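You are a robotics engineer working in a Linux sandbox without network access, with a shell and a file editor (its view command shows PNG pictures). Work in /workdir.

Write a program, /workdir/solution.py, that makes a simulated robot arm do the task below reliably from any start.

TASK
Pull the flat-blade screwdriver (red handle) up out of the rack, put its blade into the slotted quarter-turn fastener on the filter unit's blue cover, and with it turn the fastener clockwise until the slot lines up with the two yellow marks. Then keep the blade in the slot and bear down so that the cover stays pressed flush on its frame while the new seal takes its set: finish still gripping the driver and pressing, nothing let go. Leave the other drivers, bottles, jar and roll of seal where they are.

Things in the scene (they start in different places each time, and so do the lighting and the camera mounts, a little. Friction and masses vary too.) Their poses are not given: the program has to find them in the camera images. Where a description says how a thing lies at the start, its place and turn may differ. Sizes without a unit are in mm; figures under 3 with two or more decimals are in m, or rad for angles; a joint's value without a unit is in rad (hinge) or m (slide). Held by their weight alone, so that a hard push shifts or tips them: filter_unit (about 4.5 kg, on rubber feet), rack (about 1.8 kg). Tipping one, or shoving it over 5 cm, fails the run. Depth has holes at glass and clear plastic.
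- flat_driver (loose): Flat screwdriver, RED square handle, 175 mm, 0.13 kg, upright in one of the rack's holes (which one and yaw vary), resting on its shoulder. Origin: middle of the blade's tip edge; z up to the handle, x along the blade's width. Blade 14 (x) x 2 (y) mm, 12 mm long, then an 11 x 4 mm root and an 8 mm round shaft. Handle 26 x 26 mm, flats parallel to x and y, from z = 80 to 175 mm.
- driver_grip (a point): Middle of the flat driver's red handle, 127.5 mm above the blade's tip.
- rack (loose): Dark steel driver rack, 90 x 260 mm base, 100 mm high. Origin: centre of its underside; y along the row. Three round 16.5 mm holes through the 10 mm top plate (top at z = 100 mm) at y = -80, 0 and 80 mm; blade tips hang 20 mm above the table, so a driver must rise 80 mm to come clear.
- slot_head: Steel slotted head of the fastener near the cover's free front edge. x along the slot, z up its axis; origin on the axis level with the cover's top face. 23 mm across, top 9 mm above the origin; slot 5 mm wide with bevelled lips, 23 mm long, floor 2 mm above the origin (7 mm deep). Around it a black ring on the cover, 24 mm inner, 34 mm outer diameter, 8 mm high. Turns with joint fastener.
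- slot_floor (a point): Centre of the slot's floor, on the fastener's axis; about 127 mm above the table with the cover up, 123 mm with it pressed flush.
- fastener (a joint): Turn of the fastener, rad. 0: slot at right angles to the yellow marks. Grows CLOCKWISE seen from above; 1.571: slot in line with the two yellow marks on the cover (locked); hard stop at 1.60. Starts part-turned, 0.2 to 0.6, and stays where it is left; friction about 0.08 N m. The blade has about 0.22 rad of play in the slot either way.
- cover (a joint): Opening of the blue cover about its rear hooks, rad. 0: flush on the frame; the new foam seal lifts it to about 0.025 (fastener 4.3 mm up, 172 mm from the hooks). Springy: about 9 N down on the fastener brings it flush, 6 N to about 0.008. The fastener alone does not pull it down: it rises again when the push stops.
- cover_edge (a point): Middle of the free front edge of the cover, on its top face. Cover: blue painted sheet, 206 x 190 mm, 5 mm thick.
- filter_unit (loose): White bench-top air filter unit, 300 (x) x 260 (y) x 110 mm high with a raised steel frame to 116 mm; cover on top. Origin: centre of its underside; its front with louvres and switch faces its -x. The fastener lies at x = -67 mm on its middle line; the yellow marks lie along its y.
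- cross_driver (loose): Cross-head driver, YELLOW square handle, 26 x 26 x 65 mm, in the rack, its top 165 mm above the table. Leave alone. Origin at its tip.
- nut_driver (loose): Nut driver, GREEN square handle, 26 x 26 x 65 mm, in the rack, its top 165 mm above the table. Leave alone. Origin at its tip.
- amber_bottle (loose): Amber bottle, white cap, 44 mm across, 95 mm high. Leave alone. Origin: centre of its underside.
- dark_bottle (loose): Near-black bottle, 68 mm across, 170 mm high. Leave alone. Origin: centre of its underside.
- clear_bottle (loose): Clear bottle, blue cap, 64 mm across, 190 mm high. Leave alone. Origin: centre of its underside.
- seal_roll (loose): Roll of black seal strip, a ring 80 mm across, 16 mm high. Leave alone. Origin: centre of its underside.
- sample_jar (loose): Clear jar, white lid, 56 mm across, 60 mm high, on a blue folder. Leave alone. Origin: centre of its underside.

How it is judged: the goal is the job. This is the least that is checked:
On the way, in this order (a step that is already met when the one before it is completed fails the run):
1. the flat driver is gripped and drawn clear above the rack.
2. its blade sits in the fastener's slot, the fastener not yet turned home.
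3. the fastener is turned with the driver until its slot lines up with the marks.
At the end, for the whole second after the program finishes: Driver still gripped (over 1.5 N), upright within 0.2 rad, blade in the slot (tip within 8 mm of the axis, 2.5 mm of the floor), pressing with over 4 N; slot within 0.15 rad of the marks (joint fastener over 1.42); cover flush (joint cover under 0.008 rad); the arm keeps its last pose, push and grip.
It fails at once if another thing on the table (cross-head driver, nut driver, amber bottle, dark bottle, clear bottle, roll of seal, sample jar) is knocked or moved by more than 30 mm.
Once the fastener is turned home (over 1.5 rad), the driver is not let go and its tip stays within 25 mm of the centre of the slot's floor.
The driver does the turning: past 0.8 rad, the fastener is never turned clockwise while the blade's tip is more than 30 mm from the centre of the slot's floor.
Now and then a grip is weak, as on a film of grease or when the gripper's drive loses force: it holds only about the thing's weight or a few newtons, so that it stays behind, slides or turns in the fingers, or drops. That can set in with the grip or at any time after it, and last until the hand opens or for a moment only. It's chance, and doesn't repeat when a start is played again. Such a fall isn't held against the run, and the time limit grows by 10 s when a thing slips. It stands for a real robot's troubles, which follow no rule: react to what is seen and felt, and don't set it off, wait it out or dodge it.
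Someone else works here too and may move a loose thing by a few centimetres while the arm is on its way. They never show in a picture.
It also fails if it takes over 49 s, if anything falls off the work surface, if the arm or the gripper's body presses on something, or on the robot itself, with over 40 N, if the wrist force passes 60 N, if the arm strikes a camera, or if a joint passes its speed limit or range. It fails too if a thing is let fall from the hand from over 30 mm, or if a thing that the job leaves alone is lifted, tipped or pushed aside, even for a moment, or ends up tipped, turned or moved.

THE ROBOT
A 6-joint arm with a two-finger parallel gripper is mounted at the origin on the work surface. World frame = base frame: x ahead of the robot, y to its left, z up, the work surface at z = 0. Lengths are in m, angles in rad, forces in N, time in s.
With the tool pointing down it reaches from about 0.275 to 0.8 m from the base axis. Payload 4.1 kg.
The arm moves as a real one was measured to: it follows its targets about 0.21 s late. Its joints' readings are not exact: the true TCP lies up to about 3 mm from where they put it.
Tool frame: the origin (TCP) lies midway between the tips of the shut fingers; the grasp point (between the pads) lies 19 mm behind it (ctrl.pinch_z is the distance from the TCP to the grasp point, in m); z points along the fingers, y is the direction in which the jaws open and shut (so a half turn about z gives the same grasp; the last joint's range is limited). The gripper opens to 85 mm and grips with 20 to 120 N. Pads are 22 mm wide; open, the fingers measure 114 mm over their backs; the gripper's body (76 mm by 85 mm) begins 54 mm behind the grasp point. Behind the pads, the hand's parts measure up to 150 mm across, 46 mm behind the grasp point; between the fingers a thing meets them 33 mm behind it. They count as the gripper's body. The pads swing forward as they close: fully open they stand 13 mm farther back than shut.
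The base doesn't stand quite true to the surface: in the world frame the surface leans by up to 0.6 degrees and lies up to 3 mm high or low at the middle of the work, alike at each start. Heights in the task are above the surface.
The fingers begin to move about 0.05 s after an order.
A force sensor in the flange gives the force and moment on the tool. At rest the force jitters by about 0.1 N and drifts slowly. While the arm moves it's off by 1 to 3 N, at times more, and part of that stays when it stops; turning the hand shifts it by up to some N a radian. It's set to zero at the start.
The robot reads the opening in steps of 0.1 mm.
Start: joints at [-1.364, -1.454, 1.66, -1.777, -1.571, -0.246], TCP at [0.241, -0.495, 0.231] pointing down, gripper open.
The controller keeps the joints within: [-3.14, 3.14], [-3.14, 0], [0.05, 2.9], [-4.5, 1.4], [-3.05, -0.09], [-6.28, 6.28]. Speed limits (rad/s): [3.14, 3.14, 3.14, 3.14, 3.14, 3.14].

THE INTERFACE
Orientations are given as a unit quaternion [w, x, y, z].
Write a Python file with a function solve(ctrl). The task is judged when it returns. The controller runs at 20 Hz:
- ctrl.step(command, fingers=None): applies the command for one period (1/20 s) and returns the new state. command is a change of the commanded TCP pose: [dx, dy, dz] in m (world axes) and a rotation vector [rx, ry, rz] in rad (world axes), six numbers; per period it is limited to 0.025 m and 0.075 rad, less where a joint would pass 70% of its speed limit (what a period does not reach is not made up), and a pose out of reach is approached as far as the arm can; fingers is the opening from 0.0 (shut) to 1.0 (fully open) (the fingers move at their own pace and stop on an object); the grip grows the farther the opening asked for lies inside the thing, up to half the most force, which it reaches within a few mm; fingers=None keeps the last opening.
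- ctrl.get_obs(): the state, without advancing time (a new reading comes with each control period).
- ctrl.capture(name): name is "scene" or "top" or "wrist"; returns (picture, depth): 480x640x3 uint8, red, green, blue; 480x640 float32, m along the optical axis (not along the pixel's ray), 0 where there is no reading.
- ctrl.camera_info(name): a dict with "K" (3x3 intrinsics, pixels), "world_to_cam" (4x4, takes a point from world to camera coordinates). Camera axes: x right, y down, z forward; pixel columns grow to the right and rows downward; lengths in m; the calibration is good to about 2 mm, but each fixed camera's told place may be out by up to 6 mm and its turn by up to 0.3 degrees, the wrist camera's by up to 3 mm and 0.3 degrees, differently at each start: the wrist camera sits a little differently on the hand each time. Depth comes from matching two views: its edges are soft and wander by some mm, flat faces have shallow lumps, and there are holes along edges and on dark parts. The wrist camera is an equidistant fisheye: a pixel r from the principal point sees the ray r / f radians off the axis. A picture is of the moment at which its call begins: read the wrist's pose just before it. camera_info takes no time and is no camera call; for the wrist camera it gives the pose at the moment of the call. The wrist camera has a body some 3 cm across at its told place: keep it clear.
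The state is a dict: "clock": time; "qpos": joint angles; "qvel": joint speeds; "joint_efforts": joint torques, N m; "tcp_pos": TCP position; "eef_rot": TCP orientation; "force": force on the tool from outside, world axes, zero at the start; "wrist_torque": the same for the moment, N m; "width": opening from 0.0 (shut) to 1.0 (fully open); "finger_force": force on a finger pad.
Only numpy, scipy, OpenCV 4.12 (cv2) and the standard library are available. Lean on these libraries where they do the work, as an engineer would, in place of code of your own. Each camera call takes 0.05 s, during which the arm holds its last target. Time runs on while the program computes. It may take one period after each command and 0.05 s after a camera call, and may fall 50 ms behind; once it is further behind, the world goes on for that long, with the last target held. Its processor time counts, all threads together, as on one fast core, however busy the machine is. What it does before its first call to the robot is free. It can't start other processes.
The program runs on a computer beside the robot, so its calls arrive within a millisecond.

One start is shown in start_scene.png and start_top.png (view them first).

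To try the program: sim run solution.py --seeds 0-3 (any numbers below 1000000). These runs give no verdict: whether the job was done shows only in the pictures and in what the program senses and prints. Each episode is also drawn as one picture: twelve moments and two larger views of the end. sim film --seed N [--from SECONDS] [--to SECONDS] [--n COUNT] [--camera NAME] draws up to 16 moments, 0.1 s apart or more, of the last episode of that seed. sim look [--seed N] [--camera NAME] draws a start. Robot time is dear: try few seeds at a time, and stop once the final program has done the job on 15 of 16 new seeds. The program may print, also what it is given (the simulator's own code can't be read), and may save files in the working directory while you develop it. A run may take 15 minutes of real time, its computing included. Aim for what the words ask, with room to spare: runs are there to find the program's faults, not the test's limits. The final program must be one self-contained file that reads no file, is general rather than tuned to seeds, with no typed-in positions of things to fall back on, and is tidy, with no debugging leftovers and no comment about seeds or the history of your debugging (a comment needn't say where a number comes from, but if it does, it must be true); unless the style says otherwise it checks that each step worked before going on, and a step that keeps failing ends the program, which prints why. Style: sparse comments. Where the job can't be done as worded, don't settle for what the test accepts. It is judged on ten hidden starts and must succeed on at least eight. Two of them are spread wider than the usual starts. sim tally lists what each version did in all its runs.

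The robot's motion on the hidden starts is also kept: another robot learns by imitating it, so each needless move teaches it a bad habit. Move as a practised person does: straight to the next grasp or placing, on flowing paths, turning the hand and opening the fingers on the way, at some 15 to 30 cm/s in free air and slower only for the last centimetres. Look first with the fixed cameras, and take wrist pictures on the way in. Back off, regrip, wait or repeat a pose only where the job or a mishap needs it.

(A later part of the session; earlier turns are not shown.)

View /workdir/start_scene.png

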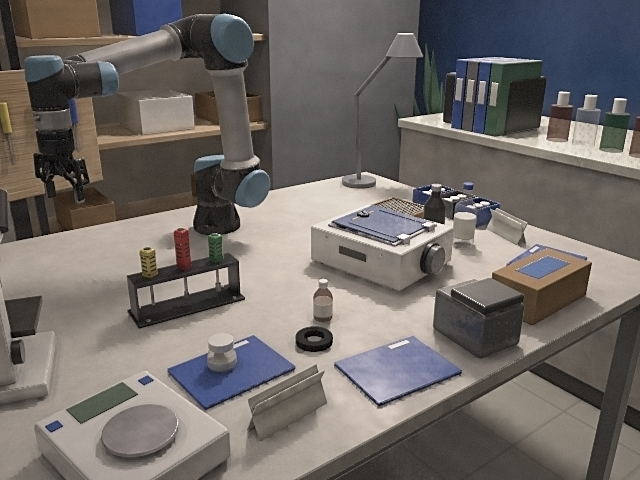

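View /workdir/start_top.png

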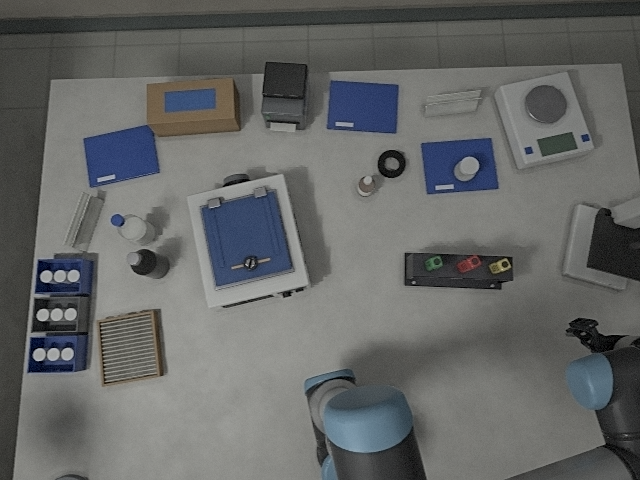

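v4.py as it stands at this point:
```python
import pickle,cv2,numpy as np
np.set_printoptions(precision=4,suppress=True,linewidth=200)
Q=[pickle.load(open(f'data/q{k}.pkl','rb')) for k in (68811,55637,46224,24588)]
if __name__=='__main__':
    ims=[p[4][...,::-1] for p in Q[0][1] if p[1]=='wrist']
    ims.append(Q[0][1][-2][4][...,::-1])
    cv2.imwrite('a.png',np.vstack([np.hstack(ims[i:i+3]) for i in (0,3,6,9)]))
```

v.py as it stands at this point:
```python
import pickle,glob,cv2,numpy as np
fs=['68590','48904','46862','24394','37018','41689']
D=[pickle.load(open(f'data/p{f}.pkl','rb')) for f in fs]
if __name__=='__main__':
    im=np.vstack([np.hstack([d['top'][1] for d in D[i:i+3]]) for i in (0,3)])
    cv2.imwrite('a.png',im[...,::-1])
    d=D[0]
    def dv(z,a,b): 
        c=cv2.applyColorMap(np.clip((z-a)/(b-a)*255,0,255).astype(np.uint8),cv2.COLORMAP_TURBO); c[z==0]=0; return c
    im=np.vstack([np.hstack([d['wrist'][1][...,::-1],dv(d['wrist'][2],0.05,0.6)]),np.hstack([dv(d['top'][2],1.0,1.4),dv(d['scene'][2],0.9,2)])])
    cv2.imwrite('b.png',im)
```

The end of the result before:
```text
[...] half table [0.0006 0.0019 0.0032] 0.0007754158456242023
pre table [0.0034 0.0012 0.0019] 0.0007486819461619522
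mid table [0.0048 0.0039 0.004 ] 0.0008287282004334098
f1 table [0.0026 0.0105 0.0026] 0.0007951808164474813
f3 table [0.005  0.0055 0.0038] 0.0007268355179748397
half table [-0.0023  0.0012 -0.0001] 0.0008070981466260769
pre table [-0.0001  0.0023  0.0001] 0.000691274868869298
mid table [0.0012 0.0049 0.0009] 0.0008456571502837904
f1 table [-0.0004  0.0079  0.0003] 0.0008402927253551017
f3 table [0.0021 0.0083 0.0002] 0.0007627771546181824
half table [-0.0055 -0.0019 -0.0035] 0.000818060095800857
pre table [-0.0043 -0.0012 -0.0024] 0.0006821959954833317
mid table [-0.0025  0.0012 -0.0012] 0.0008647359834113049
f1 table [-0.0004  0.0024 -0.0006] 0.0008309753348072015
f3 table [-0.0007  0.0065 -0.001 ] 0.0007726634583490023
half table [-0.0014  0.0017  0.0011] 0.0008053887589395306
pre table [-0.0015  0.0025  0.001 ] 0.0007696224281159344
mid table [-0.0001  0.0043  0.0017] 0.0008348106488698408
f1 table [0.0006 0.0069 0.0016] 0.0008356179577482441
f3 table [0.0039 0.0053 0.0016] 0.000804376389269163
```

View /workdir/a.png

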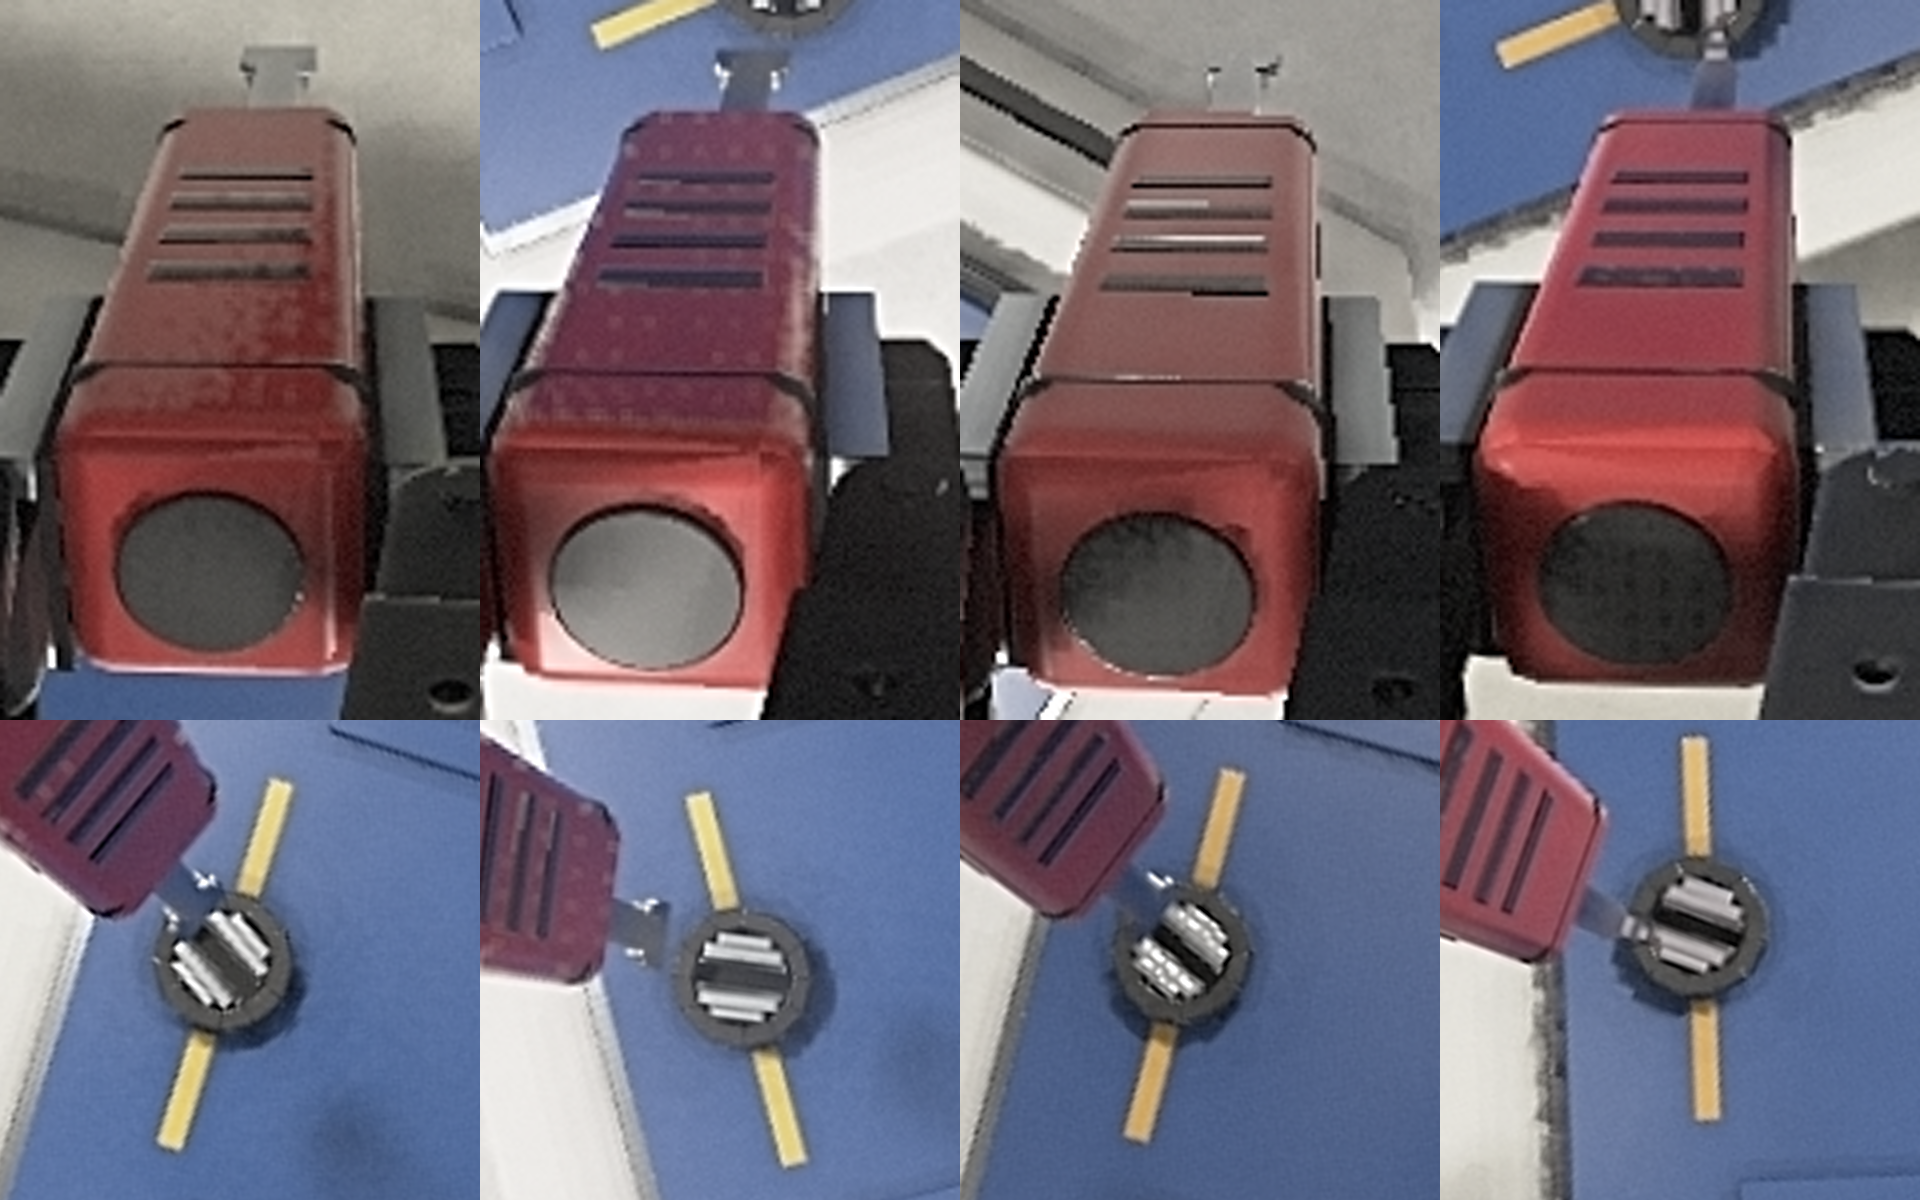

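```bash
cd /workdir; cat > perc.py <<'E'
"""Draw the flat driver from its rack, lock the quarter-turn fastener with it, and bear down."""
from itertools import product
from types import SimpleNamespace

import cv2
import numpy as np
from scipy.optimize import least_squares
from scipy.spatial.transform import Rotation

cv2.setNumThreads(1)
norm = np.linalg.norm
UP = np.array([0.0, 0.0, 1.0])

DRIVER_LENGTH = 0.175
HANDLE_MIDDLE = 0.1275
HANDLE_ROUNDING = 0.003
HANDLE_CORE = np.array([0.013, 0.013, 0.0475]) - HANDLE_ROUNDING
HANDLE_CORNERS = np.array(list(product((-1, 1), repeat=3))) * HANDLE_CORE
RACKED_TIP_HEIGHT = 0.020
COVER_HEIGHT = 0.125
HEAD_HEIGHT = 0.009


def frame(rot, pos):
    pose = np.eye(4)
    pose[:3, :3], pose[:3, 3] = rot, pos
    return pose


def apply(pose, points):
    return points @ pose[:3, :3].T + pose[:3, 3]


def turn(rotvec):
    return cv2.Rodrigues(np.asarray(rotvec, float))[0]


def heading(pose):
    return np.arctan2(pose[1, 0], pose[0, 0])


def wrap(angle, period=2 * np.pi):
    return (angle + period / 2) % period - period / 2


class View:
    """One picture, with its depth and its camera's geometry."""

    def __init__(self, ctrl, name):
        info = ctrl.camera_info(name)
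        self.rgb, self.depth = ctrl.capture(name)
        self.fisheye = name == "wrist"
        self.focal, self.centre = info["K"][0][0], np.asarray(info["K"])[:2, 2]
        self.from_world = np.asarray(info["world_to_cam"])
        self.pose = np.linalg.inv(self.from_world)

    def rays(self, pixels):
        xy = (pixels - self.centre) / self.focal
        if self.fisheye:
            angle = norm(xy, axis=-1, keepdims=True) + 1e-9
            xy = xy * np.tan(angle) / angle
        return np.concatenate([xy, np.ones_like(xy[..., :1])], axis=-1)

    def points(self, pixels):
        depth = self.depth[pixels[:, 1], pixels[:, 0]]
        return apply(self.pose, self.rays(pixels[depth > 0]) * depth[depth > 0, None])

    def project(self, points):
        local = apply(self.from_world, points)
        radius = np.hypot(local[..., 0], local[..., 1]) + 1e-9
        spread = np.arctan2(radius, local[..., 2]) if self.fisheye else radius / local[..., 2]
        return self.centre + local[..., :2] * (self.focal * spread / radius)[..., None], local[..., 2]

    def plan(self, centre, cells, pitch):
        """Colours on a level grid about centre, and how far in front of it each was seen."""
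        x, y = grid(cells, pitch)
        pixels, distance = self.project(centre + np.dstack([x, y, 0 * x]))
        pixels = pixels.astype(np.float32)
        rgb = cv2.remap(self.rgb, pixels, None, cv2.INTER_LINEAR).astype(np.float32)
        depth = cv2.remap(self.depth, pixels, None, cv2.INTER_NEAREST)
        return rgb, np.where(depth > 0, distance - depth, np.nan)


def grid(cells, pitch, angle=0.0):
    y, x = np.mgrid[-cells:cells + 1, -cells:cells + 1] * pitch
    return x * np.cos(angle) + y * np.sin(angle), y * np.cos(angle) - x * np.sin(angle)


def blobs(mask, least_area):
    """The pixels of each connected patch, largest first."""
    _, labels, stats, _ = cv2.connectedComponentsWithStats(mask.astype(np.uint8))
    for label in 1 + np.argsort(-stats[1:, 4]):
        x, y, width, height, area = stats[label]
        if area < least_area:
            return
        yield np.argwhere(labels[y:y + height, x:x + width] == label)[:, ::-1] + (x, y)


def thin(items, count):
    return items[np.linspace(0, len(items) - 1, min(count, len(items))).astype(int)]


def red_patch(view, accept):
    """Pixels of the largest red patch whose place passes accept, or None."""
    hsv = cv2.cvtColor(view.rgb, cv2.COLOR_RGB2HSV)
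    mask = cv2.inRange(hsv, (0, 75, 35), (8, 255, 255)) | cv2.inRange(hsv, (145, 75, 35), (180, 255, 255))
    mask = cv2.medianBlur(mask, 3)
    mask = cv2.morphologyEx(mask, cv2.MORPH_CLOSE, np.ones((7, 7) if view.fisheye else (3, 3), np.uint8))
    for pixels in blobs(mask, 400 if view.fisheye else 60):
        points = view.points(thin(pixels, 200))
        if len(points) > 20 and accept(np.median(points, axis=0)):
            return pixels
    return None


def fit_driver(view, pixels, guess, stiffness):
    """Fit the handle's box to a patch's outline and depth; stiffness holds its turn about each axis."""
    points = view.points(thin(pixels, 300))
    outline = view.rays(cv2.convexHull(pixels.astype(np.int32))[:, 0])
    angles = np.linspace(0, 2 * np.pi, 32, endpoint=False)
    sides = np.c_[np.cos(angles), np.sin(angles)]
    normals = np.c_[sides, -(outline[:, :2] @ sides.T).max(axis=0) - 0.3 / view.focal]
    normals = normals / norm(normals, axis=1, keepdims=True) @ view.pose[:3, :3].T
    middle = apply(guess, HANDLE_MIDDLE * UP)

    def misfit(change):
        rot, pos = guess[:3, :3] @ turn(change[3:]), middle + change[:3]
        edge = ((HANDLE_CORNERS @ rot.T + pos - view.pose[:3, 3]) @ normals.T).max(axis=0)
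        beyond = np.abs((points - pos) @ rot) - HANDLE_CORE
        face = norm(np.maximum(beyond, 0), axis=1) + np.minimum(beyond.max(axis=1), 0)
        return np.concatenate([edge + HANDLE_ROUNDING,
                               (0.5 if view.fisheye else 0.1) * (face - HANDLE_ROUNDING),
                               change[3:] * stiffness])

    fit = least_squares(misfit, np.zeros(6), loss="soft_l1", f_scale=0.0005,
                        x_scale=[0.01] * 3 + [0.2] * 3, ftol=1e-3, gtol=1e-12, max_nfev=20)
    rot = guess[:3, :3] @ turn(fit.x[3:])
    return frame(rot, middle + fit.x[:3] - HANDLE_MIDDLE * rot[:, 2]), np.abs(fit.fun[:32]).mean()


def racked_driver(view):
    """The upright driver's pose from a fixed camera, or None."""
    pixels = red_patch(view, lambda p: 0.11 < p[2] < 0.22 and p[0] > 0 and 0.2 < norm(p[:2]) < 0.85)
    if pixels is None:
        return None
    tip = np.append(np.median(view.points(pixels), axis=0)[:2], RACKED_TIP_HEIGHT)
    fits = [fit_driver(view, pixels, frame(turn(yaw * UP), tip), (1, 1, 0)) for yaw in (0, np.pi / 4)]
    return min(fits, key=lambda fit: fit[1])[0]


def cover_fastener(view):
    """The fastener's rough place and the unit's heading, from the outline of the blue cover."""
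    hsv = cv2.cvtColor(view.rgb, cv2.COLOR_RGB2HSV)
    for pixels in blobs(cv2.inRange(hsv, (98, 50, 25), (125, 255, 255)), 1500):
        points = view.points(thin(pixels, 2000))
        if len(points) < 500 or abs(np.median(points[:, 2]) - COVER_HEIGHT) > 0.02:
            continue
        points = points[np.abs(points[:, 2] - np.median(points[:, 2])) < 0.012]
        middle, sides, degrees = cv2.minAreaRect(points[:, :2].astype(np.float32))
        if min(sides) < 0.15:
            continue
        places = [np.append(middle, COVER_HEIGHT) - 0.069 * turn(yaw * UP)[:, 0]
                  for yaw in np.radians(degrees + np.arange(4) * 90)]
        found = [match_marks(view, place, np.radians(degrees + 90 * k), 0.02) for k, place in enumerate(places)]
        return max(found, key=lambda marks: marks.score)
    return None


def soft(distance, pitch):
    return np.clip(0.5 + distance / pitch, 0, 1)


def summit(values, index):
    """Where, in steps from index, a parabola through its neighbours peaks."""
    if not 0 < index < len(values) - 1:
        return 0.0
    before, at, after = values[index - 1:index + 2]
    return 0.5 * (after - before) / max(2 * at - before - after, 1e-9)


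def best_match(picture, pattern, angles, pitch):
    """Shift from the picture's middle, angle and score of the best match of pattern(angle)."""
    maps = np.array([cv2.matchTemplate(picture.astype(np.float32), pattern(angle).astype(np.float32),
                                       cv2.TM_CCOEFF_NORMED) for angle in angles])
    k, row, col = np.unravel_index(maps.argmax(), maps.shape)
    shift = np.array([col + summit(maps[k, row], col), row + summit(maps[k, :, col], row)])
    angle = angles[k] + summit(maps.max(axis=(1, 2)), k) * np.ptp(angles) / max(len(angles) - 1, 1)
    return np.append((shift - maps.shape[1] // 2) * pitch, 0), angle, maps[k, row, col]


def match_marks(view, centre, yaw, reach):
    """Find the pair of yellow marks within reach of centre; yaw is the unit's heading."""
    pitch = 0.0015
    rgb, _ = view.plan(centre, 38 + int(reach / pitch), pitch)
    yellow = (np.minimum(rgb[..., 0], rgb[..., 1]) - rgb[..., 2]) / (rgb.max(axis=2) + 40)
    yellow = np.clip(yellow, 0.05, 0.25) if view.fisheye else cv2.morphologyEx(
        rgb[..., 0], cv2.MORPH_TOPHAT, np.ones((9, 9), np.uint8))

    def pattern(angle):
        x, y = np.abs(grid(38, pitch, angle))
        return soft(0.003 - x, pitch) * soft(0.049 - y, pitch) * soft(y - 0.018, pitch)

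    shift, yaw, score = best_match(yellow, pattern, yaw + np.linspace(-0.15, 0.15, 7), pitch)
    return SimpleNamespace(centre=centre + shift, yaw=yaw, score=score)


def match_head(view, centre, angles):
    """Find the bright, slotted head near centre (a point level with the cover)."""
    pitch = 0.0005
    rgb, ahead = view.plan(centre + HEAD_HEIGHT * UP, 36, pitch)
    shine = rgb.min(axis=2)
    inside = np.hypot(*grid(36, pitch)) < 0.015
    dark, bright = np.percentile(shine[inside], (40, 85))
    shine = np.clip((shine - dark) / max(bright - dark, 1), 0, 1)
    shine[ahead > 0.01] = 0.3

    def pattern(angle):
        x, y = np.abs(grid(28, pitch, angle))
        lips = soft(0.0095 - x, pitch) * soft(0.007 - y, pitch)
        cheeks = soft(0.0062 - x, pitch) * soft(0.0102 - y, pitch)
        return np.maximum(lips, cheeks) * soft(y - 0.0032, 3 * pitch)

    shift, slot, score = best_match(shine, pattern, angles, pitch)
    return SimpleNamespace(centre=centre + shift, slot=slot, score=score)


def cover_level(view, centre, yaw):
    """The cover's height at the fastener, from the strip that bears the marks; None if hidden."""
    x, y = grid(20, 0.003)
    along, across = np.abs(grid(20, 0.003, yaw))
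    strip = (along < 0.025) & (across > 0.024)
    pixels = view.project(centre + np.c_[x[strip], y[strip], 0 * x[strip]])[0].round().astype(int)
    points = view.points(pixels[((pixels >= 0) & (pixels < view.depth.shape[::-1])).all(axis=1)])
    levels = points[np.abs(points[:, 2] - centre[2]) < 0.012, 2]
    return np.median(levels) if len(levels) > 60 else None


def blade_across(view, driver):
    """How much more of the blade's depth outline lies along the handle's y than along its x."""
    def filled(local):
        pixels, distance = view.project(apply(driver, np.array(local)))
        u, v = np.clip(pixels.round().astype(int), 0, (639, 479)).T
        return np.mean(view.depth[v, u] < distance + 0.02)

    along_y = [(0, side * y, z) for side in (-1, 1) for y in (0.0045, 0.0055, 0.0065) for z in (0.002, 0.005, 0.008)]
    along_x = [(x, y, z) for x in (0.005, 0.006, 0.007) for y in (-0.0007, 0, 0.0007) for z in (0.001, 0.004)]
    return filled(along_y) - filled(along_x)
E
cat > t1.py <<'E'
from v4 import Q
from v import D
from perc import *
import time
class C:
    def __init__(s,i,im,z): s.i,s.im,s.z=i,im,z
    def camera_info(s,n): return s.i
    def capture(s,n): return s.im,s.z
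def tool(o): return frame(Rotation.from_quat(o['eef_rot'],scalar_first=True).as_matrix(),o['tcp_pos'])
if __name__=='__main__':
  for d in D:
    v=View(C(*d['top']),'top');t=time.time();p=racked_driver(v);t1=time.time();print(p[:3,3],wrap(heading(p),np.pi/2),cover_fastener(v),t1-t,time.time()-t1)
  rows=[]
  for log,pics in Q:
    r=[]
    for tag,n,o,i,im,z in pics:
        if n=='scene':continue
        v=View(C(i,im,z),n);t=time.time();T=tool(o)
        if n=='top': p=racked_driver(v);f=cover_fastener(v);print('\ntop',p[:3,3],heading(p),f);continue
        if tag in('half','above','near','pre'):
            px=red_patch(v,lambda q:norm(q-apply(p,.15*UP))<.08)
            if px is None: continue
            p2,e=fit_driver(v,px,frame(turn(heading(p)*UP),p[:3,3]),(.03,.03,0));print(tag,apply(p2,.15*UP),p2[:2,2],'%.3f e%.2f t%.3f'%(heading(p2),e*1000,time.time()-t))
            if e<.001:p=p2
        else:
            g=T@frame(np.diag([1,-1,-1]),[0,0,.13]);px=red_patch(v,lambda q:norm(q-apply(g,.15*UP))<.08)
            p2,e=fit_driver(v,px,g,(.2,0,.05));h=np.linalg.inv(T)@p2;print(tag,h[:3,3],h[:2,2],'%.3f e%.2f t%.3f'%(heading(h),e*1000,time.time()-t),blade_across(v,p2))
            big=cv2.resize(im[205:255,280:330,::-1],None,fx=6,fy=6,interpolation=cv2.INTER_CUBIC)
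            for q in v.project(apply(p2,np.array([[.001,.007,0],[.001,-.007,0],[.007,0,0]])))[0]: cv2.circle(big,tuple(((q-[280,205]+.5)*6).astype(int).tolist()),2,(0,255,0),-1)
            r.append(big)
            if tag[0]=='f':
                t=time.time();m=match_marks(v,f.centre,f.yaw,.05);m.centre[2]=cover_level(v,m.centre,m.yaw);m=match_marks(v,m.centre,m.yaw,.006)
                hd=match_head(v,m.centre,m.yaw-np.linspace(0,.8,11));print('    ',m.centre,'%.3f %.2f'%(m.yaw,m.score),(hd.centre-m.centre)*1000,'%.3f %.2f t%.3f'%(m.yaw-hd.slot,hd.score,time.time()-t))
    rows.append(np.hstack(r))
  cv2.imwrite('a.png',np.vstack(rows))
E
OMP_NUM_THREADS=1 python3 t1.py
```

View /workdir/a.png

```text
[ 0.4708 -0.2545  0.0132] 0.06876480064819623 namespace(centre=array([0.4433, 0.2831, 0.125 ]), yaw=np.float64(5.989662638149745), score=np.float32(0.7367291)) 0.036663055419921875 0.04285550117492676
[ 0.4553 -0.2142  0.0124] 0.03924580809682732 namespace(centre=array([0.4144, 0.2784, 0.125 ]), yaw=np.float64(0.2701096567595928), score=np.float32(0.7756305)) 0.0187985897064209 0.03462362289428711
[ 0.3754 -0.2859  0.0194] 0.31642115177233365 namespace(centre=array([0.4464, 0.1186, 0.125 ]), yaw=np.float64(6.038284151222246), score=np.float32(0.6640547)) 0.01770615577697754 0.038524627685546875
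[ 0.4839 -0.3321  0.0192] -0.0959109298826577 namespace(centre=array([0.4915, 0.1119, 0.125 ]), yaw=np.float64(0.046091497758281294), score=np.float32(0.58091325)) 0.019698619842529297 0.03856968879699707
[ 0.5296 -0.1908  0.0117] 0.09125840072312719 namespace(centre=array([0.4726, 0.1865, 0.125 ]), yaw=np.float64(6.027383260285341), score=np.float32(0.6845402)) 0.017113924026489258 0.03783726692199707
[ 0.4679 -0.2276  0.0167] -0.5978963579073437 namespace(centre=array([0.5055, 0.1774, 0.125 ]), yaw=np.float64(6.150208036391036), score=np.float32(0.76964116)) 0.025730609893798828 0.032887935638427734

top [ 0.4709 -0.2539  0.0131] 0.018820367851061764 namespace(centre=array([0.4437, 0.284 , 0.125 ]), yaw=np.float64(5.990099005670852), score=np.float32(0.7291614))
half [ 0.4671 -0.2561  0.1713] [-0.0039 -0.0056] -0.063 e0.71 t0.014
above [ 0.4663 -0.2533  0.1714] [-0.0012 -0.011 ] -0.044 e0.49 t0.010
near [ 0.4677 -0.2533  0.1708] [-0.0125 -0.0023] -0.071 e0.67 t0.007
near [ 0.4676 -0.253   0.1707] [-0.0112 -0.0036] -0.079 e0.61 t0.010
pre [ 0.4676 -0.2531  0.1702] [-0.0052 -0.0049] -0.067 e0.67 t0.012
grip [-0.0017 -0.0002  0.1311] [0.0055 0.002 ] -0.005 e0.66 t0.007 0.0
lift [-0.003   0.0002  0.1333] [0.0148 0.001 ] -0.001 e0.88 t0.009 0.33333333333333337
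mid [-0.0053  0.0001  0.1333] [0.0289 0.0006] -0.005 e1.25 t0.007 0.05555555555555558
f1 [-0.0027 -0.001   0.1332] [0.0122 0.0005] -0.016 e1.22 t0.007 1.0
     [0.4386 0.2859 0.1302] 5.983 0.93 [-0.1156 -1.5276  0.    ] 0.550 0.87 t0.028
f2 [-0.0027 -0.001   0.133 ] [0.0124 0.0001] -0.010 e1.27 t0.008 0.0
     [0.4376 0.283  0.1299] 5.983 0.94 [0.5152 1.1009 0.    ] 0.553 0.77 t0.029
f3 [-0.0027 -0.0009  0.1333] [0.0127 0.0006] -0.001 e1.04 t0.013 0.0
     [0.442  0.2851 0.13  ] 5.986 0.76 [-0.4311 -0.9207  0.    ] 0.553 0.72 t0.032

top [ 0.4548 -0.2138  0.0135] 0.027815233271098087 namespace(centre=array([0.4148, 0.2774, 0.125 ]), yaw=np.float64(0.2703619435828319), score=np.float32(0.7795493))
half [ 0.4634 -0.2228  0.1695] [ 0.0033 -0.0008] 0.276 e0.73 t0.016
above [ 0.4623 -0.2204  0.1699] [-0.0005 -0.0503] 0.214 e0.73 t0.012
near [ 0.4633 -0.2209  0.1697] [ 0.0021 -0.0135] 0.282 e0.60 t0.013
near [ 0.463  -0.2208  0.1695] [-0.0003 -0.0165] 0.277 e0.61 t0.011
pre [ 0.463  -0.2209  0.1694] [-0.0009 -0.0103] 0.259 e0.67 t0.011
grip [-0.0023 -0.0025  0.1308] [ 0.0125 -0.0059] 0.008 e1.05 t0.014 0.0
lift [-0.0028 -0.003   0.1306] [0.0156 0.0005] 0.005 e0.97 t0.014 0.6666666666666667
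mid [-0.0172 -0.0029  0.1296] [ 0.105 -0.   ] -0.023 e1.84 t0.012 0.0
f1 [-0.0021 -0.0049  0.1299] [0.0102 0.0022] 0.003 e2.30 t0.014 0.5
     [0.419  0.2721 0.1279] 0.257 0.92 [-0.1786  1.3715  0.    ] 0.425 0.89 t0.034
f2 [-0.0021 -0.004   0.1301] [ 0.0103 -0.0019] -0.002 e2.39 t0.016 -0.05555555555555547
     [0.419  0.2721 0.1278] 0.258 0.93 [-0.1572  1.2171  0.    ] 0.410 0.83 t0.028
f3 [-0.0025 -0.003   0.1305] [0.0135 0.0009] 0.002 e1.10 t0.007 -0.05555555555555558
     [0.4256 0.2721 0.1279] 0.239 0.67 [-1.4923  0.0759  0.    ] 0.285 0.83 t0.021

top [ 0.3754 -0.2858  0.0209] 0.30050306137765953 namespace(centre=array([0.4463, 0.1191, 0.125 ]), yaw=np.float64(6.037640951197834), score=np.float32(0.6707273))
half [ 0.3692 -0.2868  0.1675] [-0.0079 -0.008 ] 0.283 e2.18 t0.009
above [ 0.3683 -0.285   0.1686] [0.0166 0.0008] 0.263 e0.55 t0.010
near [ 0.3694 -0.2849  0.1685] [ 0.0066 -0.0023] 0.234 e0.52 t0.011
near [ 0.3696 -0.2848  0.1684] [ 0.0089 -0.0056] 0.282 e0.50 t0.011
pre [ 0.3696 -0.2846  0.1684] [ 0.0053 -0.0042] 0.248 e0.69 t0.008
grip [-0.0013 -0.0005  0.1302] [ 0.0012 -0.0097] 0.002 e1.79 t0.008 0.0
lift [-0.0033 -0.0005  0.1307] [0.0145 0.0004] -0.005 e1.32 t0.008 0.8888888888888888
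mid [-0.019  -0.0008  0.1295] [ 0.112  -0.0006] -0.012 e1.47 t0.010 0.0
f1 [-0.0024 -0.0016  0.1304] [ 0.009  -0.0029] 0.003 e1.41 t0.007 0.7222222222222222
     [0.4391 0.1205 0.1253] 6.023 0.94 [0.9362 0.0963 0.    ] 0.478 0.91 t0.023
f2 [-0.0028 -0.001   0.1306] [ 0.0115 -0.0065] 0.002 e1.24 t0.009 0.33333333333333326
     [0.439  0.1204 0.1254] 6.024 0.95 [0.8547 0.2326 0.    ] 0.493 0.76 t0.023
f3 [-0.0028 -0.0028  0.1303] [0.0109 0.0006] -0.010 e1.70 t0.008 0.8888888888888888
     [0.4443 0.1221 0.1255] 6.023 0.80 [-0.3807 -0.6168  0.    ] 0.468 0.77 t0.021

top [ 0.4838 -0.3317  0.021 ] 1.282541318792247 namespace(centre=array([0.4916, 0.1116, 0.125 ]), yaw=np.float64(0.04690897962695707), score=np.float32(0.5980306))
half [ 0.4856 -0.3317  0.1697] [-0.0165 -0.0016] 1.090 e0.78 t0.008
above [ 0.4851 -0.3294  0.17  ] [ 0.0216 -0.0121] 1.113 e0.49 t0.009
near [ 0.4844 -0.3293  0.17  ] [ 0.0069 -0.008 ] 1.097 e0.68 t0.006
near [ 0.4845 -0.3294  0.1699] [ 0.0063 -0.0087] 1.096 e0.64 t0.007
pre [ 0.4842 -0.3295  0.1698] [ 0.0086 -0.0056] 1.078 e0.71 t0.007
grip [-0.002  -0.0009  0.1311] [0.0106 0.0006] 0.003 e0.95 t0.006 0.0
lift [-0.0027 -0.0011  0.1311] [0.0156 0.0016] -0.000 e1.01 t0.006 -0.9444444444444444
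mid [-0.0028 -0.0011  0.131 ] [0.0156 0.0016] 0.001 e1.06 t0.006 -0.8888888888888888
f1 [-0.0026 -0.0009  0.131 ] [0.0146 0.001 ] 0.001 e0.99 t0.006 -1.0
     [0.4917 0.1161 0.1278] 0.037 0.92 [ 0.4466 -0.0093  0.    ] 0.428 0.91 t0.022
f2 [-0.0023 -0.0011  0.1309] [0.0123 0.0021] -0.005 e1.10 t0.009 -0.8333333333333334
     [0.4793 0.1373 0.1279] 0.038 0.82 [0.5908 0.4037 0.    ] 0.415 0.74 t0.027
f3 [-0.0025 -0.0009  0.131 ] [0.0146 0.0011] 0.001 e0.88 t0.010 -0.8333333333333334
     [0.4818 0.1372 0.1277] 0.031 0.92 [-0.3932 -0.0465  0.    ] 0.401 0.73 t0.028
```

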